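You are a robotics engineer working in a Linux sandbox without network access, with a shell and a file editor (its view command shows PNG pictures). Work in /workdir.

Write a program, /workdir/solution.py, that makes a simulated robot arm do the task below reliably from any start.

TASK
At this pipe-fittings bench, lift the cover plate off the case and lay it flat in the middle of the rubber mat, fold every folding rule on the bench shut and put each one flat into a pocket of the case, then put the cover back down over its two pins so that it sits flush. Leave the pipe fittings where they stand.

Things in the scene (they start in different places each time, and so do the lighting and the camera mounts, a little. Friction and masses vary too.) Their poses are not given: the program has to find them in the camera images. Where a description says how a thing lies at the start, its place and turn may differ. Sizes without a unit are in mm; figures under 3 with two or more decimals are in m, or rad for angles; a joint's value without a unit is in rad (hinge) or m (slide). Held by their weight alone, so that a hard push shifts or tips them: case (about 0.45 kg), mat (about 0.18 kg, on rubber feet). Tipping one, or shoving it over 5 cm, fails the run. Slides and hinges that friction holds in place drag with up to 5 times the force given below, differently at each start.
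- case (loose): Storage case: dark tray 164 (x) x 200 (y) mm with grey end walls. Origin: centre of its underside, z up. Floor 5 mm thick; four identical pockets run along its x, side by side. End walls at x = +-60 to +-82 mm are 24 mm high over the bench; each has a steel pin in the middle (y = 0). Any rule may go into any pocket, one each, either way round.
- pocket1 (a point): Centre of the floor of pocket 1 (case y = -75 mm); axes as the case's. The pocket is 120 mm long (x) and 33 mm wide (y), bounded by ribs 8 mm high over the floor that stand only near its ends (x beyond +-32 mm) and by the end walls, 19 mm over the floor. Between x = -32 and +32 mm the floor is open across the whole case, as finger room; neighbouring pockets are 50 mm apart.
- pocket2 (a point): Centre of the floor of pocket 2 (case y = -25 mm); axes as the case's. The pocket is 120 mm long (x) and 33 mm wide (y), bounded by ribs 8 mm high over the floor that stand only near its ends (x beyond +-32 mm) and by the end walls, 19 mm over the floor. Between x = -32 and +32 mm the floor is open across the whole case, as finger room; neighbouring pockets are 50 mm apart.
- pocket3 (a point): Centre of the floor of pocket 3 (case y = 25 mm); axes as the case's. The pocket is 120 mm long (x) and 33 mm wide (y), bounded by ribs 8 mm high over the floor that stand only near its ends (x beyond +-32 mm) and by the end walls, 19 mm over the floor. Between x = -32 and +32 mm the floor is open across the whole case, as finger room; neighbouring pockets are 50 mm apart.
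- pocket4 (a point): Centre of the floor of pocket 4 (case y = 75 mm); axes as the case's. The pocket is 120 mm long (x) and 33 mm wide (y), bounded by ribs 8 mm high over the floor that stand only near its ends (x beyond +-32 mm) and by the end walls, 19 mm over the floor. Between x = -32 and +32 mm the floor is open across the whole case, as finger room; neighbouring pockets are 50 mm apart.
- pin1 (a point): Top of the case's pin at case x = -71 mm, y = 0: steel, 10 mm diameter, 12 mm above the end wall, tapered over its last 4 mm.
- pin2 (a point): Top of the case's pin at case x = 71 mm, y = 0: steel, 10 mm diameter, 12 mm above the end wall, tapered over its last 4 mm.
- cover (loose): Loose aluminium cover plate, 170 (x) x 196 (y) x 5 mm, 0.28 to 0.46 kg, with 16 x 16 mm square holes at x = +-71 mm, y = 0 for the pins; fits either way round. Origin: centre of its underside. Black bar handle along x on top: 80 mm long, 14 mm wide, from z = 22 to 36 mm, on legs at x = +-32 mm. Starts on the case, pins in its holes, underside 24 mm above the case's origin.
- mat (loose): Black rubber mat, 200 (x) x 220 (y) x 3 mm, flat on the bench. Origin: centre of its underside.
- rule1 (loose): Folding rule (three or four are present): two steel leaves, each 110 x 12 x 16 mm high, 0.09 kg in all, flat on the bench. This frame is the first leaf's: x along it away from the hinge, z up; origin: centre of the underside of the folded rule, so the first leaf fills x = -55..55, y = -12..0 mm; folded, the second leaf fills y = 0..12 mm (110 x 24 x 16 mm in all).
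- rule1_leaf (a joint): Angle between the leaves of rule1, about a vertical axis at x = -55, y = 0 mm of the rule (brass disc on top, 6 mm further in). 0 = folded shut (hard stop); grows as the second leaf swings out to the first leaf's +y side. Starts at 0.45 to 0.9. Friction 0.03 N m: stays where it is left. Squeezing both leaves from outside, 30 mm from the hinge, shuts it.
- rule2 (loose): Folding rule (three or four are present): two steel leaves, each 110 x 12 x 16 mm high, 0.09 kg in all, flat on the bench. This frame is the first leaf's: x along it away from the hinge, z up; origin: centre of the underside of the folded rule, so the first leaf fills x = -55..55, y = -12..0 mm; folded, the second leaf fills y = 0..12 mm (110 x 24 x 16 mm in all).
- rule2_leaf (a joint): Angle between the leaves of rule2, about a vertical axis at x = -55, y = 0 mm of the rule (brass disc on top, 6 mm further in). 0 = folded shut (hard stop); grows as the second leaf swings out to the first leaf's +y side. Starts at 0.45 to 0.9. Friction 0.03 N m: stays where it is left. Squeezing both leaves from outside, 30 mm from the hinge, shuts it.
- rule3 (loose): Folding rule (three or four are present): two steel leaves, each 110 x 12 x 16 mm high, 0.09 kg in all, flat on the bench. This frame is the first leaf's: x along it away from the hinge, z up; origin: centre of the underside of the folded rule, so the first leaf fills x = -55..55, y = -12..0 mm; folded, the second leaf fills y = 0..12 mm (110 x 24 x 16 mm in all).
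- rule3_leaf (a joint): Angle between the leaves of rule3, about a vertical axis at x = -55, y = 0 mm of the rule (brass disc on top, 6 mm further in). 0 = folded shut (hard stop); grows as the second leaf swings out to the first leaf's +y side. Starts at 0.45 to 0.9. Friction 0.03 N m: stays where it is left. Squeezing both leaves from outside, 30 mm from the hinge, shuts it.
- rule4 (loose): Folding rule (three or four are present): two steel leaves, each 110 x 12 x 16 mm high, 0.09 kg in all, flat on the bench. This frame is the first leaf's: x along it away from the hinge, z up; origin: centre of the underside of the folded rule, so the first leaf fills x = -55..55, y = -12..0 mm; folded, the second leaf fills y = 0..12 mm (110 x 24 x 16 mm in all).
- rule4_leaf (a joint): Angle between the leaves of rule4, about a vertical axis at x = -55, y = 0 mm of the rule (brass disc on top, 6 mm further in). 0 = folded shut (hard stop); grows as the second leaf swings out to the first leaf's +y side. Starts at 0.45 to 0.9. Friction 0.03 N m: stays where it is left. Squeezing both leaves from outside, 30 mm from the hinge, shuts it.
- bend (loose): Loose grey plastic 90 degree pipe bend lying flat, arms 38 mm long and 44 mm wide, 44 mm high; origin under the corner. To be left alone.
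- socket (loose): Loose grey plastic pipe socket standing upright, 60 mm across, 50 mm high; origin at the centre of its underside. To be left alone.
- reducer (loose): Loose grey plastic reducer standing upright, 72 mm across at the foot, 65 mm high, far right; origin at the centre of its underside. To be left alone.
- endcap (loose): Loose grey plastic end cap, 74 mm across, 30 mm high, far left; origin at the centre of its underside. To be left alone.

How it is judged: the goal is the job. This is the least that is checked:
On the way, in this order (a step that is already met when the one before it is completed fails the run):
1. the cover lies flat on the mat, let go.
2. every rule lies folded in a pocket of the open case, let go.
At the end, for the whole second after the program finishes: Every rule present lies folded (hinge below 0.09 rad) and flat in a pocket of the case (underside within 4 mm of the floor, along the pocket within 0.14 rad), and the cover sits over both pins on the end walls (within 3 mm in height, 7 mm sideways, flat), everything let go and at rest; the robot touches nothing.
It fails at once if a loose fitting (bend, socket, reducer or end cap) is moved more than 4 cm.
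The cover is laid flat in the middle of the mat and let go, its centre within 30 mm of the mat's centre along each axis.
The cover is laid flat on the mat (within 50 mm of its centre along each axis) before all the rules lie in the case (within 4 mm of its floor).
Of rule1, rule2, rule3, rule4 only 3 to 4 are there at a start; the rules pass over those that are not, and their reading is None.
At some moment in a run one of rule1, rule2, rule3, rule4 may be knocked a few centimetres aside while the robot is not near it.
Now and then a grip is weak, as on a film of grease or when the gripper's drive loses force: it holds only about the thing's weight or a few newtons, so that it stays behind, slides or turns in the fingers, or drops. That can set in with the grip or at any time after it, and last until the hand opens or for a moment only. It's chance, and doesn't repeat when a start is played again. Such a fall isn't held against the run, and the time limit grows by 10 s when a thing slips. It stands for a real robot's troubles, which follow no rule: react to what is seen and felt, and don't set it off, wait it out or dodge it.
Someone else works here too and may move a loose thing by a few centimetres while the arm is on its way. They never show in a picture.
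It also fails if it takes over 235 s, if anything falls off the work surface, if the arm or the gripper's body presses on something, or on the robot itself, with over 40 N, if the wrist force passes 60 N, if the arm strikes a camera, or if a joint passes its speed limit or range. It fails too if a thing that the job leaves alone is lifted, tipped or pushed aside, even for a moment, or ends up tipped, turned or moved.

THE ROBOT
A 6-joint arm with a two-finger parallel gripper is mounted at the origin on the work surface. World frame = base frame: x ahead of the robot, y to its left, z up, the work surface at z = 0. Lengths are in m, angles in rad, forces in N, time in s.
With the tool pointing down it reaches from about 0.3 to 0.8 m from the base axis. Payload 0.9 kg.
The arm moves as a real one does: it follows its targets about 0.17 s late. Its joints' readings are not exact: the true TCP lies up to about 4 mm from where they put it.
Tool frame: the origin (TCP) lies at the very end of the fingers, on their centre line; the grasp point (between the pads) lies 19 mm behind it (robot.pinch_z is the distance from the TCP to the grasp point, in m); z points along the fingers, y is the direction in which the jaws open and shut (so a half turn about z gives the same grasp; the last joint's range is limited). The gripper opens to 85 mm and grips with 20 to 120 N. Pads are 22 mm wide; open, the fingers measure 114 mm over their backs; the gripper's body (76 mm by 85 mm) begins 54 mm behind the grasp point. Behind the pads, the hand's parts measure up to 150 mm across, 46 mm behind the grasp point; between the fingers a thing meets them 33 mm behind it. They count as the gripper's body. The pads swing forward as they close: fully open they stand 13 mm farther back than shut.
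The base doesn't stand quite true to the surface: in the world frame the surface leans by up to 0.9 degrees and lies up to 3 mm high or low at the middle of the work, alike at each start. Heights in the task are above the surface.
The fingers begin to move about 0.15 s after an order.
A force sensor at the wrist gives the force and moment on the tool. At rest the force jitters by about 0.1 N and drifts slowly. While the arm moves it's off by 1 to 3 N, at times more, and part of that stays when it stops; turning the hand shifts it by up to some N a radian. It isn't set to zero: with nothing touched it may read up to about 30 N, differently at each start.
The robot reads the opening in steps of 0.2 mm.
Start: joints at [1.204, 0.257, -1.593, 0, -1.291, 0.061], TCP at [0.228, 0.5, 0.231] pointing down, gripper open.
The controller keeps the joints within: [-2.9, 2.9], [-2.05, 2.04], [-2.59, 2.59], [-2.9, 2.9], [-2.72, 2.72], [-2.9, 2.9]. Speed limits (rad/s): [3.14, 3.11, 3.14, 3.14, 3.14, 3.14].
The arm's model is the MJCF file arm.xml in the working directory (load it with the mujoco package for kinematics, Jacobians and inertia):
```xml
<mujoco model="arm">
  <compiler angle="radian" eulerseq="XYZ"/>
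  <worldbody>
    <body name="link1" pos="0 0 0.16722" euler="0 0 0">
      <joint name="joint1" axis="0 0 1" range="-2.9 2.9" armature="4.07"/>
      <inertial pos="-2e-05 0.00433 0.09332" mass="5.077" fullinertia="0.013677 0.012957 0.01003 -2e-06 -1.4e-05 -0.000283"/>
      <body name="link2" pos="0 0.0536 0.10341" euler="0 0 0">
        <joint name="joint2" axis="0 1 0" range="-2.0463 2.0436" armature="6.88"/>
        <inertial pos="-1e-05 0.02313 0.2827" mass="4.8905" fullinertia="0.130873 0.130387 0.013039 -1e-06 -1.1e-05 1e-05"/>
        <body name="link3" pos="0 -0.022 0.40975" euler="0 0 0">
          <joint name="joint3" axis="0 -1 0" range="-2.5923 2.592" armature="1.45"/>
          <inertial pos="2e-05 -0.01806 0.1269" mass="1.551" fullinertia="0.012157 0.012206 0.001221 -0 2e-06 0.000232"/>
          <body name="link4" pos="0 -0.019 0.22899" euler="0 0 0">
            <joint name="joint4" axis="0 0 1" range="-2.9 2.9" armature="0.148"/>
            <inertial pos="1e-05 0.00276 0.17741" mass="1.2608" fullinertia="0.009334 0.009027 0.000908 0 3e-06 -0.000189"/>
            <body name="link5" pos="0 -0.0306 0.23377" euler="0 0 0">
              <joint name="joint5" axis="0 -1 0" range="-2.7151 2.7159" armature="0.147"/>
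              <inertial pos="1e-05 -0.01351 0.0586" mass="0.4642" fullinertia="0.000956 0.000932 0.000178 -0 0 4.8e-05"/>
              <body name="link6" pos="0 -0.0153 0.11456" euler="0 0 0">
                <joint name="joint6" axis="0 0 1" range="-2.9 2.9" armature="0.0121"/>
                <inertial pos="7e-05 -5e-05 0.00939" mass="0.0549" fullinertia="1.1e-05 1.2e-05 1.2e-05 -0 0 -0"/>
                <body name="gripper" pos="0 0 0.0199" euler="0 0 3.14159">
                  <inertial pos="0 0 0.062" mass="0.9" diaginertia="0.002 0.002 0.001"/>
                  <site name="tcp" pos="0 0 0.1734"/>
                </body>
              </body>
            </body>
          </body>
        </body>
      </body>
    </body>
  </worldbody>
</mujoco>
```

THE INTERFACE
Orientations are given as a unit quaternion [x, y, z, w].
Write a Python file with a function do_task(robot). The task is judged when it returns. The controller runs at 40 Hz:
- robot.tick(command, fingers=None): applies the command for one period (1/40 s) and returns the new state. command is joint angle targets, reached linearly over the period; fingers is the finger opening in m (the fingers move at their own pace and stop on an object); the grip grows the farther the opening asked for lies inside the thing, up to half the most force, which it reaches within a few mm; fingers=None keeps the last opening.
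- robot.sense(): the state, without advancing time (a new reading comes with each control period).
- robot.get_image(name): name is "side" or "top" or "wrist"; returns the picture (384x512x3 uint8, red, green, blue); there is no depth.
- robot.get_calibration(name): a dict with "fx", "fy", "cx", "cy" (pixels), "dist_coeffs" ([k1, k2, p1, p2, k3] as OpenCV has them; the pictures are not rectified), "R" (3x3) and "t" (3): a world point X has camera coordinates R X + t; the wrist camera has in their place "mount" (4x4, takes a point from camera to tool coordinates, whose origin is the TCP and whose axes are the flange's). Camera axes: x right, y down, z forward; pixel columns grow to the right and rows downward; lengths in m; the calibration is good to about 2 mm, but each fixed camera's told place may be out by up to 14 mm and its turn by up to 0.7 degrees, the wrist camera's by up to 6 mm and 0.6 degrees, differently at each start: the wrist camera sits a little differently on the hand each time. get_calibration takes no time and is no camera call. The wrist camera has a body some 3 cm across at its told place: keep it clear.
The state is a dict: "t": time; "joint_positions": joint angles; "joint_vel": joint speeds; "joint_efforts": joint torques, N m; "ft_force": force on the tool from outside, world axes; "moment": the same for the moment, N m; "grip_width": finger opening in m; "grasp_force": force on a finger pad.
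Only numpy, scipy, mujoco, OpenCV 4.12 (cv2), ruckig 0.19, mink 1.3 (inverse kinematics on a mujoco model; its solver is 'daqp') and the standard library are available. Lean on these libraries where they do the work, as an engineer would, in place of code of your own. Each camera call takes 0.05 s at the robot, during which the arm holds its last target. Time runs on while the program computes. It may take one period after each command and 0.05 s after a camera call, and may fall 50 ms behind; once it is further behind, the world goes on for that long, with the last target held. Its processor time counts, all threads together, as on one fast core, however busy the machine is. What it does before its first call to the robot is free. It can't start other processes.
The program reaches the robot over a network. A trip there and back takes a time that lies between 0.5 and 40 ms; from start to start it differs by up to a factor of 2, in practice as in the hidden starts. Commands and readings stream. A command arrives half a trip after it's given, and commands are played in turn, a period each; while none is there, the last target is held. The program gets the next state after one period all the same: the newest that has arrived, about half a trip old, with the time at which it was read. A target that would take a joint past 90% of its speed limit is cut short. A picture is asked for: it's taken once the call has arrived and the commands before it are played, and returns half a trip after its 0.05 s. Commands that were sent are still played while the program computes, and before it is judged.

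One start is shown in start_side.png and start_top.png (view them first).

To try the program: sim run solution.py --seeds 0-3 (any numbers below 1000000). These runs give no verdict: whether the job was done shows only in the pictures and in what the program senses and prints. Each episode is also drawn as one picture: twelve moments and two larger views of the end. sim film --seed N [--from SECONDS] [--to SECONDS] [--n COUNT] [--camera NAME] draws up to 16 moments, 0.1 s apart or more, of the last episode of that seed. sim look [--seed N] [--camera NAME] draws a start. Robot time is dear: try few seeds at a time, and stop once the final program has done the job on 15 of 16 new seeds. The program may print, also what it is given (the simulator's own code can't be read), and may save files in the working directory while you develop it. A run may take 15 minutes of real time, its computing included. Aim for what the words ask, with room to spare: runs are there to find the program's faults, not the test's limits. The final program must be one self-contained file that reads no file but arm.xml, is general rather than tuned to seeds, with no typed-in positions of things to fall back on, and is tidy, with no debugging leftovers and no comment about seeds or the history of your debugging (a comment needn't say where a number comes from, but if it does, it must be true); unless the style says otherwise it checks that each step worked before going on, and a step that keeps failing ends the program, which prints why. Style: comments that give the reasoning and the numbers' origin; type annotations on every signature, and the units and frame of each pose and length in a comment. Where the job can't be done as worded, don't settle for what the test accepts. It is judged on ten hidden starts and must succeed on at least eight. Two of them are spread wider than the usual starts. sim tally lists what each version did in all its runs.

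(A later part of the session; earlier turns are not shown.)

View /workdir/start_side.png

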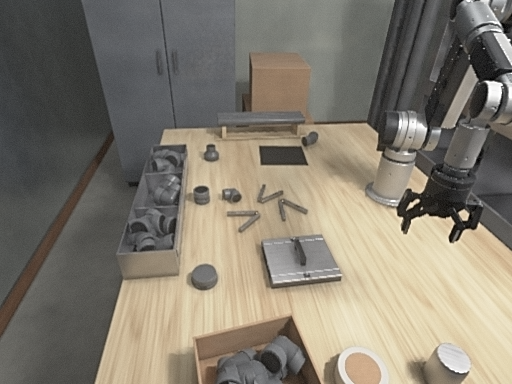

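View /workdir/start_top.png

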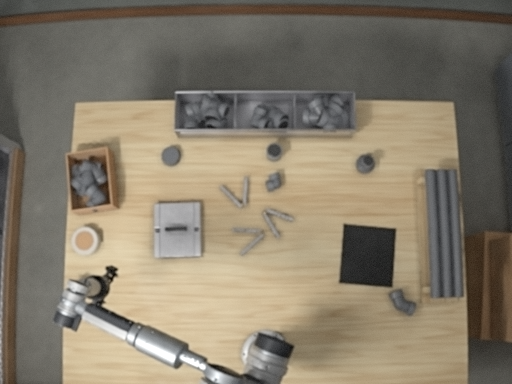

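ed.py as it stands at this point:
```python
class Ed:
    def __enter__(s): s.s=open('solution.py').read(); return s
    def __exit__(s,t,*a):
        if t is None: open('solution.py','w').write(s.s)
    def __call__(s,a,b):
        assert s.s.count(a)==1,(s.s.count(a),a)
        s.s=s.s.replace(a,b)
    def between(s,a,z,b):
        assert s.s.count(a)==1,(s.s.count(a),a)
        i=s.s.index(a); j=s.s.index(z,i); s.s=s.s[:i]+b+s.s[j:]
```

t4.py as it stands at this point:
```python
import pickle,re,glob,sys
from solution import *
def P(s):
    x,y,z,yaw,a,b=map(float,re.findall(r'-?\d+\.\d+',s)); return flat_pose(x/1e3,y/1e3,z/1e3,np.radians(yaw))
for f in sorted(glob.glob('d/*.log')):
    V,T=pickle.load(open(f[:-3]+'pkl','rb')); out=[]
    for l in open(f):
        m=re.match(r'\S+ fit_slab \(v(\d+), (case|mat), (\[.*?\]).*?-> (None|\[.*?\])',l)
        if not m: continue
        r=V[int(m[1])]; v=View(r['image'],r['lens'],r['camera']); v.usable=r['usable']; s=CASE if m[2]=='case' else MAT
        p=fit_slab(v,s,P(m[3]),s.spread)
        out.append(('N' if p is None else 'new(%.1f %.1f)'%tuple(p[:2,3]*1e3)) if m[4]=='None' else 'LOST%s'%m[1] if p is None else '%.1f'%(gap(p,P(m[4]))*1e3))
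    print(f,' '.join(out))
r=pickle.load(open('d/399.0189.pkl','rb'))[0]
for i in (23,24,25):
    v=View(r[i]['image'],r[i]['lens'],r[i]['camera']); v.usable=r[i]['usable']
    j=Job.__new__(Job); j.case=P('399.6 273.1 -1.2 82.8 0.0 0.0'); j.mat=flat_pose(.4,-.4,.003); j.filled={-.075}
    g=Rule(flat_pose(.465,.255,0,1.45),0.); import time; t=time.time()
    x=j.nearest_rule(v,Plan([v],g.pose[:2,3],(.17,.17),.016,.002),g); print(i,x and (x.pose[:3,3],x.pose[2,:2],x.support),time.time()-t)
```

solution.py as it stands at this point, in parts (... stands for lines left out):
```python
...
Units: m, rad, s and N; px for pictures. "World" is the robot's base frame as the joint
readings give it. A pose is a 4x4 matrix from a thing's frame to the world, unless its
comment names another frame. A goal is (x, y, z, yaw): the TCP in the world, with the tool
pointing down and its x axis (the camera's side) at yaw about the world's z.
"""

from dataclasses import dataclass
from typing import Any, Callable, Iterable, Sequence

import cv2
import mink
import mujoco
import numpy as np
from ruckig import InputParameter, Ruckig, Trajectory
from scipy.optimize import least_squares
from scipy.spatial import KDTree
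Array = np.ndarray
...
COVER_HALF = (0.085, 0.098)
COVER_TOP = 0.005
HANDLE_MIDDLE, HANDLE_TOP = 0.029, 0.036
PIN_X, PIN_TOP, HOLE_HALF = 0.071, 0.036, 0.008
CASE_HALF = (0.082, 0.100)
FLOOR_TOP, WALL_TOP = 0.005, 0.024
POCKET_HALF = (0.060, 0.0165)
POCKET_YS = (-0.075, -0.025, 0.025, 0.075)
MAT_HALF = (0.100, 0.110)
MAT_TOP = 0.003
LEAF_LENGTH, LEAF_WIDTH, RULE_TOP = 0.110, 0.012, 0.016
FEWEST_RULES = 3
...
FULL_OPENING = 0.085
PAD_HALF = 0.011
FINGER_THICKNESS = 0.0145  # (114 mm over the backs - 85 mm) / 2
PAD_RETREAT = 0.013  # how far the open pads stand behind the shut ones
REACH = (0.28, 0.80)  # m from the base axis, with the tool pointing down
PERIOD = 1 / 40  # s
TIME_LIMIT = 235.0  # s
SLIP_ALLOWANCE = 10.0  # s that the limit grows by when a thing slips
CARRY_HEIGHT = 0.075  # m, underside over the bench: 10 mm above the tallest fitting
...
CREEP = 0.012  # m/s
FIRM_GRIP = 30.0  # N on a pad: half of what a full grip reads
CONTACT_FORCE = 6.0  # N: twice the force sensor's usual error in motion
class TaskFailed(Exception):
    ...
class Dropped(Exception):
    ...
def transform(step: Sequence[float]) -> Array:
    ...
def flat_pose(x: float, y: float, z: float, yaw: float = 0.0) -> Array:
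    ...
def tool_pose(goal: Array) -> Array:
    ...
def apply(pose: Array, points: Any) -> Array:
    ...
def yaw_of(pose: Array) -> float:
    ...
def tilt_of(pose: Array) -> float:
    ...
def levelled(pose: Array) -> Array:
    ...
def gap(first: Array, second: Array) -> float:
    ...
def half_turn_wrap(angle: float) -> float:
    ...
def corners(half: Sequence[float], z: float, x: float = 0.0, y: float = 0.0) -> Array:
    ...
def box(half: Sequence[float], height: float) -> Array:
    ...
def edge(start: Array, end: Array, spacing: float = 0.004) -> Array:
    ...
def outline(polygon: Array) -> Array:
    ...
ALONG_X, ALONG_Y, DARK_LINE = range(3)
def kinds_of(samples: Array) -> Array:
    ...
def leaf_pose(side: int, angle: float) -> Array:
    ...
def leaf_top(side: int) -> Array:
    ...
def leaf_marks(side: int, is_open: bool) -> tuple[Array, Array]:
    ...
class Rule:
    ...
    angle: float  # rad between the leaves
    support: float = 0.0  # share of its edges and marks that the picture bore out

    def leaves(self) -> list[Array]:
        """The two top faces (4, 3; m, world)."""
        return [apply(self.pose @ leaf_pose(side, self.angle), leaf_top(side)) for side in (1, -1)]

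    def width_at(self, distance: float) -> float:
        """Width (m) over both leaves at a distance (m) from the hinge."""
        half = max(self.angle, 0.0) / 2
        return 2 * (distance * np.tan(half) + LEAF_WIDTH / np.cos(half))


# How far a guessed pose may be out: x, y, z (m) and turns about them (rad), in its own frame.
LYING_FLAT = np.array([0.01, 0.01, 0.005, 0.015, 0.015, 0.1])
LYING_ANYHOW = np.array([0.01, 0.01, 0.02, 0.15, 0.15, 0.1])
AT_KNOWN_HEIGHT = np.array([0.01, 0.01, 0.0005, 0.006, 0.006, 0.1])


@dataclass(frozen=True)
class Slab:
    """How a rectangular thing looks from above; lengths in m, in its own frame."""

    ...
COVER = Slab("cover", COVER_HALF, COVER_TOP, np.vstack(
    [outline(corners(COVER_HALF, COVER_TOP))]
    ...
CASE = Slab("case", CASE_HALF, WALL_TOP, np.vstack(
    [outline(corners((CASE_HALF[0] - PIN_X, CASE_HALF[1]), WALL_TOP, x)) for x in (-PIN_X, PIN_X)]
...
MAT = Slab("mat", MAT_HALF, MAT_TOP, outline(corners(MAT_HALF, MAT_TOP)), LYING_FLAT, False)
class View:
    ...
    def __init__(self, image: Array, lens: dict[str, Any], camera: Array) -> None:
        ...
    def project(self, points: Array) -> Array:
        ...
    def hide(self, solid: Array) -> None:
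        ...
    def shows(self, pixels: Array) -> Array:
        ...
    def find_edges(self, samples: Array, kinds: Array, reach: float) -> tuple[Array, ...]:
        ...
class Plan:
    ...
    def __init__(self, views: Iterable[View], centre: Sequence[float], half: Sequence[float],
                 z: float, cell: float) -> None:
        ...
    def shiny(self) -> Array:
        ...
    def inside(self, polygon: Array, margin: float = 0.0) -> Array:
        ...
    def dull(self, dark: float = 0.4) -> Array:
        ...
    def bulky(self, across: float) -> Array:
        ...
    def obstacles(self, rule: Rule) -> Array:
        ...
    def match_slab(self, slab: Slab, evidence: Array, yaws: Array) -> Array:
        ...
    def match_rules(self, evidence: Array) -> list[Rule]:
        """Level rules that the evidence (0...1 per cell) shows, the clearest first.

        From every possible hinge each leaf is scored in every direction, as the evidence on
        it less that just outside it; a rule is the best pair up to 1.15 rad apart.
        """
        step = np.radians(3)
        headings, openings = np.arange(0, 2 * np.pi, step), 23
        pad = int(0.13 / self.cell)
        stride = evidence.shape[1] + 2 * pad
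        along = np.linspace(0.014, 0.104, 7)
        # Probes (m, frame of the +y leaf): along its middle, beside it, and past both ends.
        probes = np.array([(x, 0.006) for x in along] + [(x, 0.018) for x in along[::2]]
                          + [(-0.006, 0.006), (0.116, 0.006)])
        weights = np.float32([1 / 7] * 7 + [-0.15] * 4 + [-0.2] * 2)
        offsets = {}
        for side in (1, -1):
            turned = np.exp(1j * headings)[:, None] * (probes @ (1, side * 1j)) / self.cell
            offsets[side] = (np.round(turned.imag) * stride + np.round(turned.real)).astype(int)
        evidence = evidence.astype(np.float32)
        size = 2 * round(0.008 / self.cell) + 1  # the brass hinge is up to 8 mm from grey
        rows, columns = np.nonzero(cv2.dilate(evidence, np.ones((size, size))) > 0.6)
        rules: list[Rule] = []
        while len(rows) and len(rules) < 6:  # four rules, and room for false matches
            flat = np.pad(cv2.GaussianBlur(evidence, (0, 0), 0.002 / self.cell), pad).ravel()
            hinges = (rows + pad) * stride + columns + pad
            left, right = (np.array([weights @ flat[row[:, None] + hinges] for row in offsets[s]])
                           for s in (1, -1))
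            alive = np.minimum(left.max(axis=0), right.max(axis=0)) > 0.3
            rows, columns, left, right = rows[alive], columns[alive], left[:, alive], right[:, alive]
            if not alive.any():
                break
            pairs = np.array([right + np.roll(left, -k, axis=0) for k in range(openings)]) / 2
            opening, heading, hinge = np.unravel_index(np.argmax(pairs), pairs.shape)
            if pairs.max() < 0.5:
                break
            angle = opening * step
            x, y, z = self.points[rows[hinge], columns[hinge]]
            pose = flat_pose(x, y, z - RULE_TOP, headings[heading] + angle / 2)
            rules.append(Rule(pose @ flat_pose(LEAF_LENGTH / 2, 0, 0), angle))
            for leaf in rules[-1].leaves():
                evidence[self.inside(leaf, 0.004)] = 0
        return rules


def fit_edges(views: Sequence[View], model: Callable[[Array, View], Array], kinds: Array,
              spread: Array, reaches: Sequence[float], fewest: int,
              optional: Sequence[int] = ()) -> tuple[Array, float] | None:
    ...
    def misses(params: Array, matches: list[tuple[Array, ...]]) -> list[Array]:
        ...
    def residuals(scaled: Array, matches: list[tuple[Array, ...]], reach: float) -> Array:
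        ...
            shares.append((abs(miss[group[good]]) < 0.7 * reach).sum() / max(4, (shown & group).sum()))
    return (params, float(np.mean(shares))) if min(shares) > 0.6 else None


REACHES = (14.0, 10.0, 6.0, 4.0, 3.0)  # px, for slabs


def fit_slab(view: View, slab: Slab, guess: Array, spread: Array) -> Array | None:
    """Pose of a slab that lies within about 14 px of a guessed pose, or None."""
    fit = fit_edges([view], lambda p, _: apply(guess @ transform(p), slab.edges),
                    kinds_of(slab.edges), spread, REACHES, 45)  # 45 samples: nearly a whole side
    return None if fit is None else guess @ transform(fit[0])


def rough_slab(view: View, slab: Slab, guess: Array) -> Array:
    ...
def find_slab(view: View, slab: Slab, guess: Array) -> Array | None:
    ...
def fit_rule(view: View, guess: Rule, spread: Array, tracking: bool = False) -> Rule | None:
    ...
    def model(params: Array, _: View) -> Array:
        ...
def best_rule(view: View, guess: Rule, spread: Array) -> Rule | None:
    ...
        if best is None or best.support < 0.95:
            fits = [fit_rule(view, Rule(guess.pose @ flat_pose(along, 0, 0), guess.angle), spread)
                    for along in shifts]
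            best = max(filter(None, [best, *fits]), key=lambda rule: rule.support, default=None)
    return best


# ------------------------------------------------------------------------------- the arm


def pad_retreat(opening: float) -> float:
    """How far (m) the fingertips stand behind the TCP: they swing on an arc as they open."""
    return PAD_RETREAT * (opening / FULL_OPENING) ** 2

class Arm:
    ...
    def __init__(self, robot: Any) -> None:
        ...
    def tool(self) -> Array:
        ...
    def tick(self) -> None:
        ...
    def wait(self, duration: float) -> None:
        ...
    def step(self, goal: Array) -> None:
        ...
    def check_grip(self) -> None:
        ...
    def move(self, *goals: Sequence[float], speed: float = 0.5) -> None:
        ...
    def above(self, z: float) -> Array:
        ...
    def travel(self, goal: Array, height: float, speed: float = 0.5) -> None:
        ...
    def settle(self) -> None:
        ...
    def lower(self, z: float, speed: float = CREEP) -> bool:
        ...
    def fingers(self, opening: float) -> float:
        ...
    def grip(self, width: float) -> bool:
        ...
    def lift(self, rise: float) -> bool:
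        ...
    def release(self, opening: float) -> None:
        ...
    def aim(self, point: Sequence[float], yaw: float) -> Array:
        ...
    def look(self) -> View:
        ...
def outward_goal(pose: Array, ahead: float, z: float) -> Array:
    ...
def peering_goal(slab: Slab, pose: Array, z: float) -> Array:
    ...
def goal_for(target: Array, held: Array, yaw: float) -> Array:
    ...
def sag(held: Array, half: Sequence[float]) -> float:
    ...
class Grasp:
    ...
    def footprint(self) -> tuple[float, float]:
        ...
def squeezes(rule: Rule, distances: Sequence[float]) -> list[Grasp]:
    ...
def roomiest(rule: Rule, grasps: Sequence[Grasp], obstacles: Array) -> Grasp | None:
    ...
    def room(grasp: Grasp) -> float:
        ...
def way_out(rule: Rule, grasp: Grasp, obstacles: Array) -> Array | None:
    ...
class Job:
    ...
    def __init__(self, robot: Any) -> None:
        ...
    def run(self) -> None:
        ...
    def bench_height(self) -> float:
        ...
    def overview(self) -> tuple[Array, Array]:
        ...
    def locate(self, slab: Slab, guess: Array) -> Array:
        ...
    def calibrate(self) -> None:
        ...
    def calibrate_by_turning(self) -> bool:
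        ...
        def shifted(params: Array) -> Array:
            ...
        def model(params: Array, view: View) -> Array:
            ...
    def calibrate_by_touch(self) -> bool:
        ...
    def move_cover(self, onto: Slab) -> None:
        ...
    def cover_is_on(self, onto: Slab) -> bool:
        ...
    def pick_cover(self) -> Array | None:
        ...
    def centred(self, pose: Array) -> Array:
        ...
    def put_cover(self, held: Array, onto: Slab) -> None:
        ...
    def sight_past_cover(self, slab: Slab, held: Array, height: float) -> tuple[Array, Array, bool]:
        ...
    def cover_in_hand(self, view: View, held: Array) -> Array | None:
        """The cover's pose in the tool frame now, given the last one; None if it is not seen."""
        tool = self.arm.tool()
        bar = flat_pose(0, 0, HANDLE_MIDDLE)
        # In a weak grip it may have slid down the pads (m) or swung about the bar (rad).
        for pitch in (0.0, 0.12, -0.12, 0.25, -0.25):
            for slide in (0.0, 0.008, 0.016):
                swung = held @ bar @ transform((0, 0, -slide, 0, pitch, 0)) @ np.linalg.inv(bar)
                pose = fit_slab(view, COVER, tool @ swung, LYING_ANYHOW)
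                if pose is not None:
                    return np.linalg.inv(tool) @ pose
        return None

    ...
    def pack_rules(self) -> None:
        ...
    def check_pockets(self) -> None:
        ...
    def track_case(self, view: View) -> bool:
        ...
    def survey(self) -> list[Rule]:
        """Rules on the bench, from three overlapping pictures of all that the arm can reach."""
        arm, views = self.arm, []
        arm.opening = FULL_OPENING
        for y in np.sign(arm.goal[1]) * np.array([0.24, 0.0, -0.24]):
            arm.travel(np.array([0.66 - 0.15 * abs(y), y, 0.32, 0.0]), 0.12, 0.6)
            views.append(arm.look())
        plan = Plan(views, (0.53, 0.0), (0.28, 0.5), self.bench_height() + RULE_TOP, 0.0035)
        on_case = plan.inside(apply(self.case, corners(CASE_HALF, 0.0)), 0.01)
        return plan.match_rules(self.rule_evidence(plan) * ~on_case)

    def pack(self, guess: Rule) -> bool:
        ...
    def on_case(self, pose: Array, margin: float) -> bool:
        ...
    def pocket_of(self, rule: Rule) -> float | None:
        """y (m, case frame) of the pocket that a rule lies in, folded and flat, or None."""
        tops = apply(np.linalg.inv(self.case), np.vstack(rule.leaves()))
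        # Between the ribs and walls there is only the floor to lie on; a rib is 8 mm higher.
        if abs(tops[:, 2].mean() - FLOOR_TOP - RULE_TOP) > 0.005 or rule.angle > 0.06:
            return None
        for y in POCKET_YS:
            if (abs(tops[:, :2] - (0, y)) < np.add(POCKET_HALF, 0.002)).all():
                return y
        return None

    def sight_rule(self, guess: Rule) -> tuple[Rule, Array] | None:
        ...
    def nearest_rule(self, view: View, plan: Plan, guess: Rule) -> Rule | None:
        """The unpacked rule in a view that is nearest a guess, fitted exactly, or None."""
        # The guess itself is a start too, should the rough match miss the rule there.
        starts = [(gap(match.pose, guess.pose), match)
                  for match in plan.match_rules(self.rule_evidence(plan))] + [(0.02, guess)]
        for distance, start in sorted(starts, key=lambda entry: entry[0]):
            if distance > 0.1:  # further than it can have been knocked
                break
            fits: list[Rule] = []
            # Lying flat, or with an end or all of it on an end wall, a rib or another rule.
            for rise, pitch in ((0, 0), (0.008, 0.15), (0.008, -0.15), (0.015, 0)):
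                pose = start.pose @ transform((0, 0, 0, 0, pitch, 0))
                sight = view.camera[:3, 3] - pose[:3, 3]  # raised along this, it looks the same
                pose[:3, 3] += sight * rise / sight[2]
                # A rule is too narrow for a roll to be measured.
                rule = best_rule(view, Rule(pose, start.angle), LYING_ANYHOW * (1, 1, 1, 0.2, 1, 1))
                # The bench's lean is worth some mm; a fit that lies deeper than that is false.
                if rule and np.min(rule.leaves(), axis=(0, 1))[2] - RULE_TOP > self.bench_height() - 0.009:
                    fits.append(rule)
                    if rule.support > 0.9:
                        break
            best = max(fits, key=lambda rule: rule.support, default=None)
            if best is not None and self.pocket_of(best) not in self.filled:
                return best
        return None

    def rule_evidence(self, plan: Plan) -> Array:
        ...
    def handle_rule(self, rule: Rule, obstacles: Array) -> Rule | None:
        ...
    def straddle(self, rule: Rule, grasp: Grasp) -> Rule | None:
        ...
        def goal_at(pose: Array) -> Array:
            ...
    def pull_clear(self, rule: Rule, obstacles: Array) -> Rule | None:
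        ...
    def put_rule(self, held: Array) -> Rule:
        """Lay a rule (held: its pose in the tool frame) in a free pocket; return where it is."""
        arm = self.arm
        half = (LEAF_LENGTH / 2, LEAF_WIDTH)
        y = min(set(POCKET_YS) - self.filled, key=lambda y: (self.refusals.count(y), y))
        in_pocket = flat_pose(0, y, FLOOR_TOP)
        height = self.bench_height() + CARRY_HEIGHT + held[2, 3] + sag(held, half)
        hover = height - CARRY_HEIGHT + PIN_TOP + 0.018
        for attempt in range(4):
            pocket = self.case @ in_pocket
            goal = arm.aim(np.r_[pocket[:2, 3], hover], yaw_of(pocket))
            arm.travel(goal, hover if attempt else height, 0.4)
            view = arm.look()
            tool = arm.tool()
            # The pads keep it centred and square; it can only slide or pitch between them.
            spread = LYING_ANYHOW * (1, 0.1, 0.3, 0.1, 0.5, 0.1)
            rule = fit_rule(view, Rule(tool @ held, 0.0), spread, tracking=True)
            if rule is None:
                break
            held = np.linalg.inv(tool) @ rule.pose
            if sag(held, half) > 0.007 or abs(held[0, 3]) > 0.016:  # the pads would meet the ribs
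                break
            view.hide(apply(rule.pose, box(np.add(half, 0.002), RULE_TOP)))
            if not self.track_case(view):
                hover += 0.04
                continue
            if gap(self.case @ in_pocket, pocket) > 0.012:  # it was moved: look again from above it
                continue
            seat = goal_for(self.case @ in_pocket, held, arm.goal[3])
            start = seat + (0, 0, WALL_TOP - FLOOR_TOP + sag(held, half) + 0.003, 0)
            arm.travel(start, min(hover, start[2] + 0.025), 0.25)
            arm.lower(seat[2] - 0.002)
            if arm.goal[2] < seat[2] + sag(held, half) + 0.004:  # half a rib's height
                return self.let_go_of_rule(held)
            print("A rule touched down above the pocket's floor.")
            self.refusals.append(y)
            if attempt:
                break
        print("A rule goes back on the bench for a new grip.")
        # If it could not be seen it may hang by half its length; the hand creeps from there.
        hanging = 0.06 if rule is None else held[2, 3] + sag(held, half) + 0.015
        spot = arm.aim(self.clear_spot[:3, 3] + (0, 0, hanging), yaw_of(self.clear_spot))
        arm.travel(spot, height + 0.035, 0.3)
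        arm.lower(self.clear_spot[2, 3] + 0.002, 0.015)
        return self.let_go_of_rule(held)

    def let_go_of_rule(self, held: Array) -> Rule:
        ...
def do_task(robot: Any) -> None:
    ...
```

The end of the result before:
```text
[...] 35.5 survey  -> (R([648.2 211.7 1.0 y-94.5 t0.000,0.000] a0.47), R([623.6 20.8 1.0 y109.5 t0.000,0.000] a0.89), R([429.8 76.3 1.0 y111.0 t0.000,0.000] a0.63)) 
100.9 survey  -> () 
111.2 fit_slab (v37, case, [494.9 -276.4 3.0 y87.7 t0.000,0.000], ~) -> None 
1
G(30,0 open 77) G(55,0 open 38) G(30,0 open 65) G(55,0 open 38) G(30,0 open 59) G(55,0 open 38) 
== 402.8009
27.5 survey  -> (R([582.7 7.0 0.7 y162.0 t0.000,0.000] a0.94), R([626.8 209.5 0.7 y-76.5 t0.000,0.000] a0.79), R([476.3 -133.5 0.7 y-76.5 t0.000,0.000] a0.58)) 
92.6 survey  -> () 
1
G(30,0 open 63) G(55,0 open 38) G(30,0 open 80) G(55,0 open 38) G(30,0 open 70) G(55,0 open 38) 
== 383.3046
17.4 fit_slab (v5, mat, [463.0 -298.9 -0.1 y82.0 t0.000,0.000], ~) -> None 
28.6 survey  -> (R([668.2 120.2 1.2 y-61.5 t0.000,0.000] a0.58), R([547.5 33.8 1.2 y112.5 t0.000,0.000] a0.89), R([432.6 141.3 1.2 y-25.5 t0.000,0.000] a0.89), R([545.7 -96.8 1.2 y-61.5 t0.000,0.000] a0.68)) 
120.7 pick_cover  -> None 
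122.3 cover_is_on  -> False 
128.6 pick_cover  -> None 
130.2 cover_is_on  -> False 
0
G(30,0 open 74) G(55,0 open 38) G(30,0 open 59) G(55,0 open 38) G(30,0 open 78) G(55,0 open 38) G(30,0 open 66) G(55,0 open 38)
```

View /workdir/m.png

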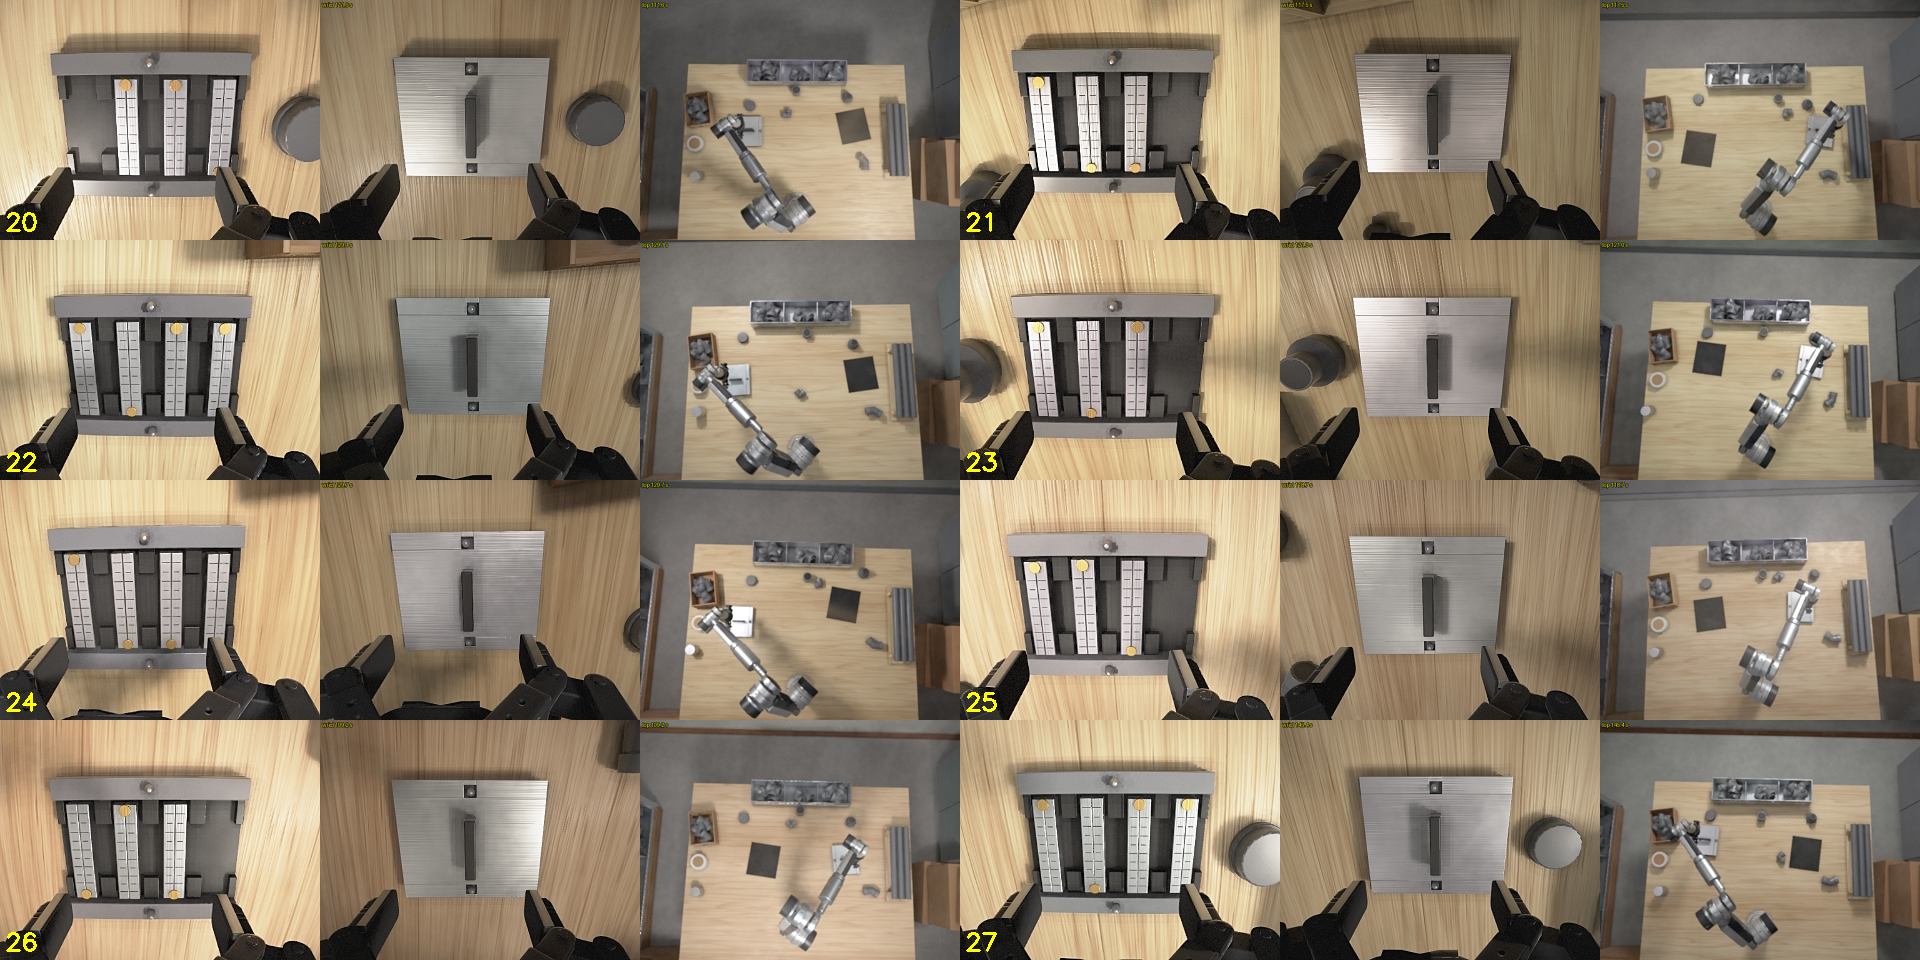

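```bash
cd /workdir; python - <<'EOF'
from ed import Ed
with Ed() as rep:
    rep.between('        """Rules on the bench, from three','        plan = Plan(views, (0.53','''        """Rules on the bench, from overlapping pictures of all that the arm can reach."""
        arm, views = self.arm, []
        arm.opening = FULL_OPENING
        side = np.sign(arm.goal[1])
        # A zigzag (m, world), so that each picture shows what the fingers hide in the last.
        for x, y in ((0.66, 0.27), (0.55, 0.14), (0.68, 0.0), (0.55, -0.14), (0.66, -0.27)):
            arm.travel(np.array([x, side * y, 0.32, 0.0]), 0.12, 0.6)
            views.append(arm.look())
''')
    rep("or rule.angle > 0.06:","or abs(rule.angle) > 0.06:")
    rep.between("            fits: list[Rule] = []","            best = max(fits, key=lambda rule: rule.support, default=None)\n            if best is not None and self",'''            fits = []
            for pose, spread in resting_poses(start.pose, view.camera):
                rule = best_rule(view, Rule(pose, start.angle), spread)
                if rule is not None and rule.lowest() > self.bench_height() - 0.009:  # it leans
                    fits.append(rule)
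                    if rule.support > 0.92:
                        break
''')
    rep('''    def width_at(''','''    def lowest(self) -> float:
        """Height (m, world) of its lowest corner."""
        return float(np.vstack(self.leaves())[:, 2].min() - RULE_TOP)

    def width_at(''')
    rep('''# ------------------------------------------------------------------------------- the arm''','''def resting_poses(pose: Array, camera: Array) -> Iterator[tuple[Array, Array]]:
    """Ways for a rule to lie and look to a camera as it does at a pose, each with its spread.

    Flat comes first; after a fall an end, or all of it, may be on a wall, a rib or a rule.
    """
    yield pose, LYING_FLAT
    sight = camera[:3, 3] - pose[:3, 3]
    for rise, pitch in ((0.005, 0.0), (0.010, 0.15), (0.010, -0.15), (0.020, 0.0)):  # m, rad
        raised = flat_pose(*sight * rise / sight[2]) @ pose @ transform((0, 0, 0, 0, pitch, 0))
        yield raised, LYING_ANYHOW * (1, 1, 1, 0.2, 1, 1)  # too narrow for a roll to be measured


# ------------------------------------------------------------------------------- the arm''')
    rep("Callable, Iterable, Sequence","Callable, Iterable, Iterator, Sequence")
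    rep("            if pairs.max() < 0.5:\n                break\n            angle","            score = float(pairs.max())\n            if score < 0.5:\n                break\n            angle")
    rep("flat_pose(LEAF_LENGTH / 2, 0, 0), angle))","flat_pose(LEAF_LENGTH / 2, 0, 0), angle, score))")
EOF
cat > t6.py <<'EOF'
import pickle,re,glob,time
from solution import *
import solution as so
def P(s):
    x,y,z,yaw,a,b=map(float,re.findall(r'-?\d+\.\d+',s)); return flat_pose(x/1e3,y/1e3,z/1e3,np.radians(yaw))
def W(r): v=View(r['image'],r['lens'],r['camera']); v.usable=r['usable'].copy(); return v
ims=[]
for k in "362.8818 406.7263 411.9622 379.2621 418.3917 399.7972 402.8009 383.3046 410.8785 414.4453 383.1849 412.9826".split():
    V,T=pickle.load(open(f'd/{k}.pkl','rb')); L=open(f'd/{k}.log').read()
    j=Job.__new__(Job); j.case=P(re.search(r'case, .*?-> (\[.*?\])',L)[1]) ; j.mat=P(re.search(r'sight_past_cover  -> \((\[.*?\])',L)[1]); j.filled=set()
    vs=[W(r) for r in V if r['camera'][2,3]>.44 and r['camera'][2,3]<1][:3]
    pl=Plan(vs,(.53,0),(.28,.5),.017,.0035); e=j.rule_evidence(pl)*~pl.inside(apply(j.case,corners(CASE_HALF,0)),.01)
    print(k,[round(r.support,2) for r in pl.match_rules(e)],end=' ')
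    ims.append(np.dstack([e*255,pl.grey*160+e*95,np.maximum(e*255,~pl.seen*90)]).astype(np.uint8).transpose(1,0,2)[::-1,::-1])
    i=int(re.search(r'fit_slab \(v(\d+), mat',L)[1]); v=W(V[i]); v.usable[3:250,3:-3]=1
    class A: tool=lambda s:A.T
    A.T=Arm.tool(type('x',(),dict(kinematics=mink.Configuration(mujoco.MjModel.from_xml_path('arm.xml')),state=V[i]['state']))()); j.arm=A()
    true=tool_pose(np.zeros(4))@flat_pose(0,0,-.0123); bar=flat_pose(0,0,.029); o=[]
    for sl,pi in ((.005,0),(.012,0),(.02,0),(0,.07),(0,-.18),(.012,.2),(0,.3)):
        b=true@bar@np.linalg.inv(transform((0,0,-sl,0,pi,0)))@np.linalg.inv(bar); t=time.time(); r=j.cover_in_hand(v,b)
        o.append('None' if r is None else '%.1f/%.2f'%(np.linalg.norm((r-true)[:3,3])*1e3,r[2,0]))
    print(o)
cv2.imwrite('m.png',cv2.resize(np.vstack([np.hstack(ims[i:i+3]) for i in range(0,12,3)]),None,fx=2,fy=2))
EOF
python t6.py
```

View /workdir/m.png

```text
362.8818 [0.97, 0.97, 0.96] ['0.8/0.01', '0.8/0.01', '17.2/-0.33', '0.8/0.01', '0.8/0.01', '0.8/0.01', '0.8/0.01']
406.7263 [0.96, 0.96, 0.94] ['0.9/0.00', '5.6/0.07', '8.8/0.10', '0.9/0.00', '0.9/0.01', '6.1/0.06', '5.6/-0.04']
411.9622 [0.97, 0.97, 0.96, 0.94] ['0.6/-0.01', '6.3/0.00', '6.3/0.00', '0.7/-0.01', '0.6/-0.01', '6.2/-0.00', '0.7/-0.01']
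379.2621 [0.97, 0.96, 0.85] ['4.0/-0.00', '14.3/0.22', '14.3/0.22', '4.0/-0.00', '4.0/-0.00', '9.0/0.16', '4.0/-0.01']
418.3917 [0.98, 0.98, 0.97, 0.96] ['0.8/0.01', '0.8/0.01', '0.8/0.01', '0.8/0.01', '8.1/0.05', '1.3/0.01', '0.8/0.01']
399.7972 [0.95, 0.94, 0.92] ['1.3/0.00', '1.4/0.00', '1.4/0.00', '1.3/0.00', '1.4/0.00', '8.5/-0.18', '8.6/-0.18']
402.8009 [0.98, 0.96, 0.96] ['1.1/0.00', '1.3/0.00', '11.2/0.13', '0.3/-0.01', '0.4/-0.00', '0.3/-0.01', '15.2/-0.08']
383.3046 [0.98, 0.96, 0.95, 0.95] ['8.4/0.15', '8.5/0.15', '9.7/0.16', '0.7/0.02', '1.0/0.03', '8.4/0.15', '0.8/0.02']
410.8785 [0.97, 0.96, 0.96, 0.95, 0.56] ['1.5/-0.00', '6.7/0.05', '6.7/0.05', '1.5/-0.00', '1.5/-0.00', '1.5/-0.00', '1.5/-0.00']
414.4453 [0.98, 0.97, 0.96] ['0.6/0.01', '0.7/0.01', '0.7/0.01', '0.7/0.01', '0.7/0.01', '0.6/0.01', '0.6/0.01']
383.1849 [0.98, 0.97, 0.95] ['2.8/0.02', '3.1/0.03', '11.9/0.14', '0.3/0.01', '0.3/0.01', '2.8/0.02', '0.3/0.01']
412.9826 [0.97, 0.96, 0.95] ['3.2/-0.10', '4.8/-0.08', '27.3/-0.21', '3.2/-0.10', '3.2/-0.10', '4.2/-0.09', '3.2/-0.10']
```

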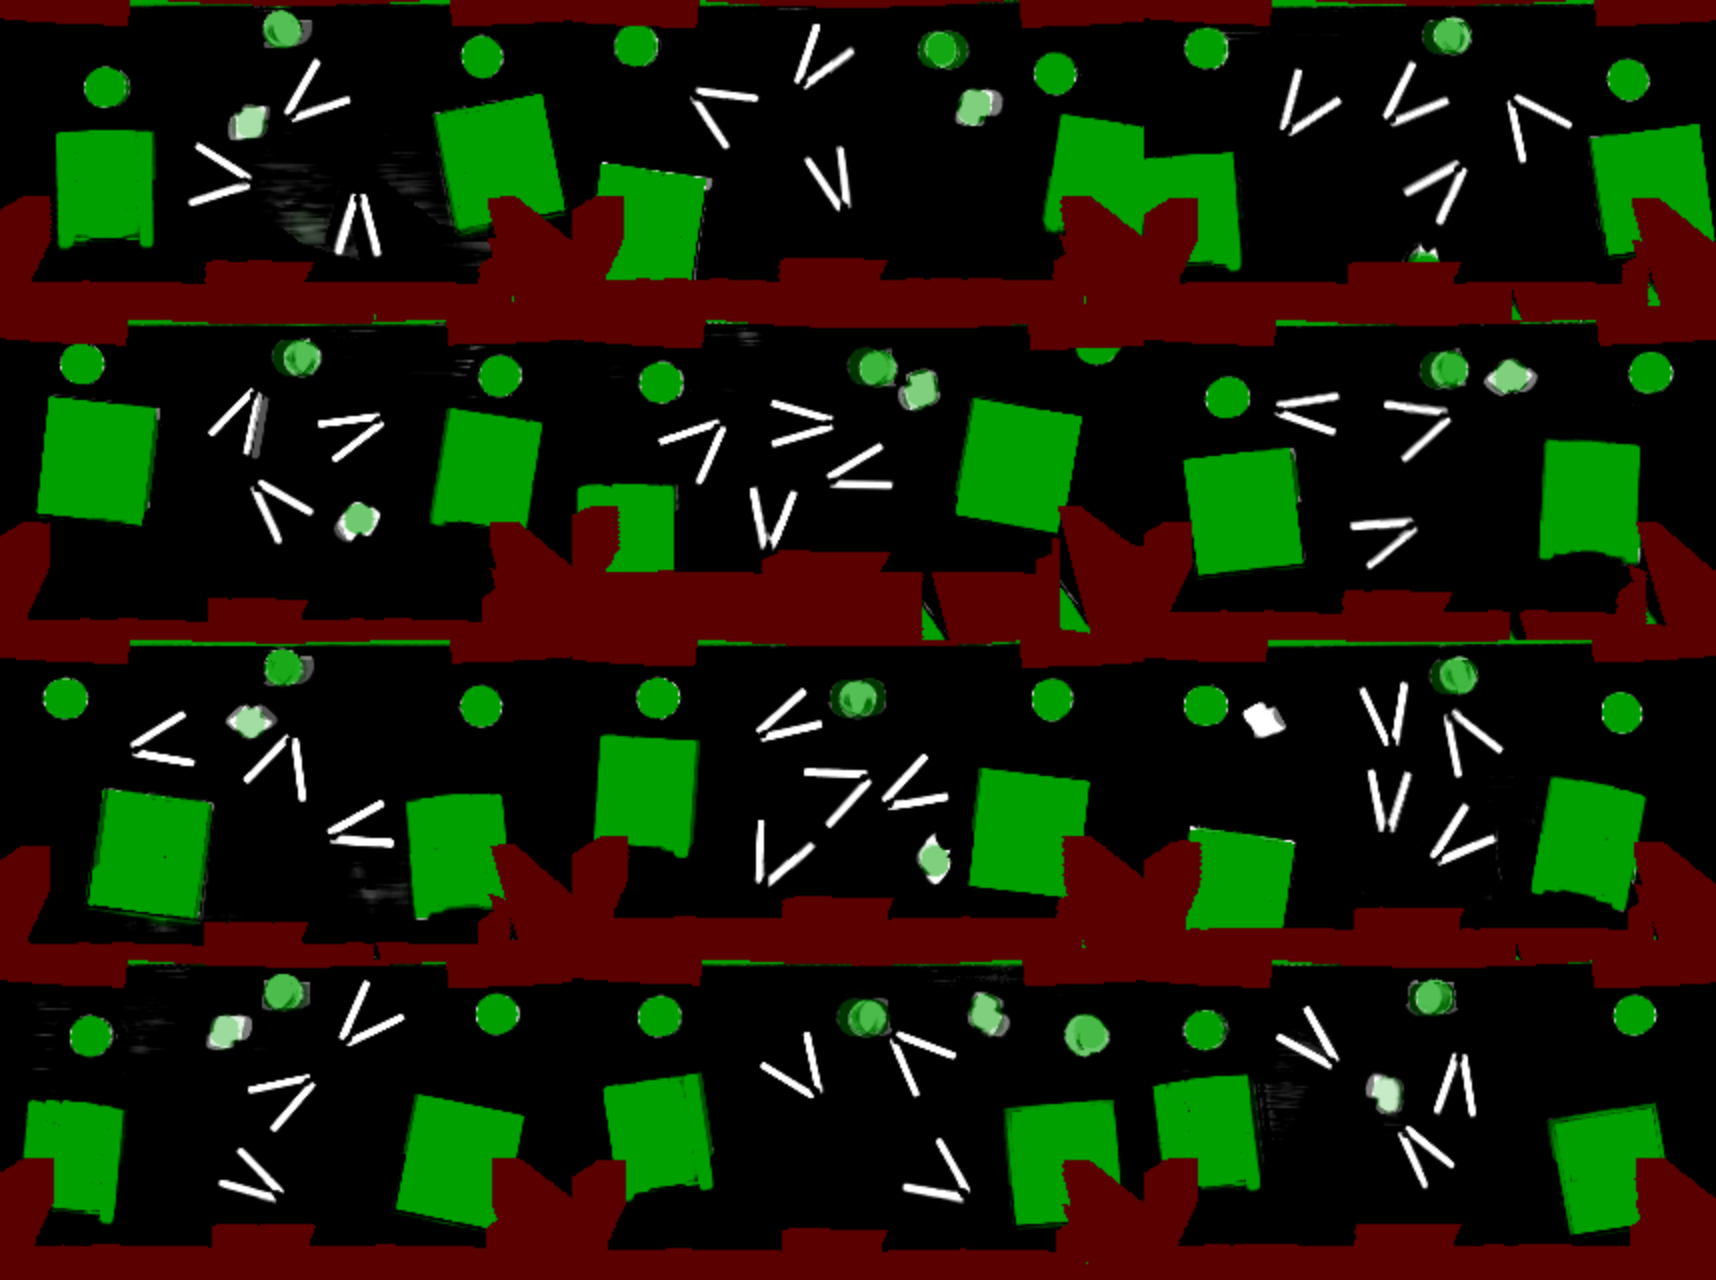

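```bash
cd /workdir; python - <<'EOF'
from ed import Ed
with Ed() as rep:
    rep('''def fit_slab(view: View, slab: Slab, guess: Array, spread: Array) -> Array | None:
    """Pose of a slab that lies within about 14 px of a guessed pose, or None."""''','''def fit_slab(view: View, slab: Slab, guess: Array, spread: Array,
             support: float = 0.0) -> Array | None:
    """Pose of a slab within about 14 px of a guess; None unless a share support of it agrees."""''')
    rep("return None if fit is None else guess @ transform(fit[0])","return None if fit is None or fit[1] < support else guess @ transform(fit[0])")
    rep('''        for pitch in (0.0, 0.12, -0.12, 0.25, -0.25):
            for slide in (0.0, 0.008, 0.016):''','''        for pitch in (0.0, 0.1, -0.1, 0.2, -0.2, 0.3, -0.3):
            for slide in (0.0, 0.006, 0.012, 0.018):''')
    rep("                pose = fit_slab(view, COVER, tool @ swung, LYING_ANYHOW)\n","                # From a wrong start, stray edges can bear out a good part of it.\n                pose = fit_slab(view, COVER, tool @ swung, IN_THE_FINGERS, support=0.92)\n")
    rep("AT_KNOWN_HEIGHT = np","IN_THE_FINGERS = np.array([0.005, 0.001, 0.005, 0.01, 0.05, 0.01])  # the pads centre and square it\nAT_KNOWN_HEIGHT = np")
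    rep('''            # The pads keep it centred and square; it can only slide or pitch between them.
            spread = LYING_ANYHOW * (1, 0.1, 0.3, 0.1, 0.5, 0.1)
            rule = fit_rule(view, Rule(tool @ held, 0.0), spread, tracking=True)''','''            rule = fit_rule(view, Rule(tool @ held, 0.0), IN_THE_FINGERS, tracking=True)''')
EOF
sed -i 's/((.005,0),/((0,0),(.005,0),/' t6.py; python t6.py | cut -d']' -f2; grep -h "sight_past_cover  ->" d/*.log | grep -o ", \[.*" | sort | uniq | tail -40 | tr '\n' ' '
```

```text
 ['0.9/0.01', '0.8/0.01', '0.8/0.01', '0.8/0.01', '0.9/0.01', '0.8/0.02', '0.9/0.01', '0.9/0.00'
 ['0.9/0.00', '0.9/0.01', '0.9/0.01', '0.9/0.01', '0.9/0.00', '1.0/0.01', '0.9/-0.00', '0.9/0.00'
 ['0.7/-0.01', '0.6/-0.01', '0.7/-0.01', '0.6/-0.01', '0.7/-0.01', '0.5/-0.00', '0.8/-0.01', '1.0/-0.02'
 ['3.9/-0.00', '3.9/-0.00', '3.9/-0.00', '3.9/-0.00', '4.0/-0.01', '3.9/-0.00', '4.1/-0.01', '4.3/-0.01'
 ['0.9/0.00', '0.9/0.01', '0.9/0.01', '0.9/0.01', '0.8/0.00', '1.0/0.01', '0.8/0.00', '0.7/-0.00'
 ['0.9/-0.00', '1.0/-0.00', '1.1/0.00', '1.1/0.00', '0.9/-0.00', '1.2/0.00', '0.7/-0.01', '0.7/-0.01'
 ['0.4/-0.00', '0.3/-0.00', '0.4/-0.00', '0.3/-0.00', '0.3/-0.01', '0.7/0.01', '0.3/-0.01', '0.6/-0.02'
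 ['0.6/0.02', '0.6/0.02', '0.6/0.02', '0.6/0.02', '0.4/0.02', '1.2/0.03', '0.3/0.01', '0.2/0.00'
 ['1.5/-0.00', '1.5/-0.00', '1.5/-0.00', '1.5/-0.00', '1.5/-0.00', '1.5/0.00', '1.5/-0.01', '1.6/-0.02'
 ['0.6/0.00', '0.6/0.01', '0.7/0.01', '1.0/0.02', '0.6/0.00', '0.8/0.01', '0.5/0.00', '0.4/-0.01'
 ['0.3/0.01', '3.3/0.04', '3.4/0.05', '3.1/0.04', '0.2/0.01', '0.4/0.02', '2.8/0.02', '0.3/-0.00'
 ['3.2/-0.10', '3.2/-0.10', '3.2/-0.10', '3.2/-0.09', '3.2/-0.10', '3.2/-0.09', '4.0/-0.09', '3.3/-0.11'
, [-0.1 -0.2 12.0 y-0.1 t0.018,0.006], True)  , [-0.1 -0.4 12.6 y0.1 t-0.004,-0.004], True)  , [-0.1 0.3 12.6 y-0.2 t-0.004,-0.004], True)  , [-0.1 0.4 12.2 y179.8 t-0.022,-0.007])  , [-0.2 -0.1 11.9 y0.2 t0.017,0.008], True)  , [-0.2 -0.1 12.6 y0.1 t-0.008,-0.010], True)  , [-0.2 -0.2 12.3 y0.2 t0.013,0.006])  , [-0.2 -0.4 12.3 y-179.8 t-0.022,-0.015], True)  , [-0.2 0.0 12.3 y-0.1 t0.015,0.011], True)  , [-0.2 0.8 12.1 y-0.1 t0.018,0.006], True)  , [-0.3 -0.5 12.2 y179.8 t-0.018,-0.006], True)  , [-0.3 -0.7 12.1 y179.7 t-0.000,0.004], True)  , [-0.3 -0.7 12.3 y179.8 t-0.014,-0.014], True)  , [-0.3 0.2 12.4 y0.1 t-0.007,0.004], True)  , [-0.3 0.3 12.8 y0.3 t0.011,0.009])  , [0.0 -0.0 12.6 y-179.7 t-0.014,-0.011], True)  , [0.0 -0.2 12.3 y0.1 t-0.019,-0.010], True)  , [0.0 -0.3 11.9 y0.3 t0.003,-0.003], True)  , [0.0 -0.5 12.3 y179.8 t-0.011,-0.016], True)  , [0.0 0.1 11.9 y0.4 t0.002,0.007], True)  , [0.0 0.5 11.8 y0.2 t0.006,0.008], True)  , [0.0 0.8 12.1 y-0.1 t0.017,0.008])  , [0.1 -0.1 11.8 y0.1 t-0.010,-0.004])  , [0.1 -0.6 12.7 y0.2 t-0.004,0.000], True)  , [0.1 -0.7 12.3 y0.1 t-0.009,-0.004])  , [0.1 0.2 12.0 y-179.8 t-0.008,-0.010])  , [0.1 0.3 12.6 y-0.2 t-0.002,0.007], True)  , [0.2 -0.0 12.2 y179.5 t-0.005,0.004])  , [0.2 -0.3 12.5 y179.9 t0.014,0.005], True)  , [0.2 -0.7 12.0 y179.8 t0.004,0.005], True)  , [0.2 -1.4 12.3 y179.9 t-0.001,-0.003], True)  , [0.2 0.1 12.4 y-0.3 t-0.011,0.003], True)  , [0.2 0.5 12.6 y-180.0 t-0.015,-0.008])  , [0.3 -0.1 12.2 y179.9 t-0.003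,0.002])  , [0.3 -0.1 12.5 y0.2 t0.002,0.011], True)  , [0.3 0.2 17.2 y-0.1 t0.001,-0.009])  , [0.4 -0.2 12.0 y-179.8 t0.008,0.008])  , [0.4 -0.5 12.0 y-0.3 t-0.006,0.001], True)  , [0.6 -0.5 16.3 y-179.7 t0.008,-0.001], True)  , [3.2 0.3 11.4 y0.0 t-0.106,0.006], True)
```

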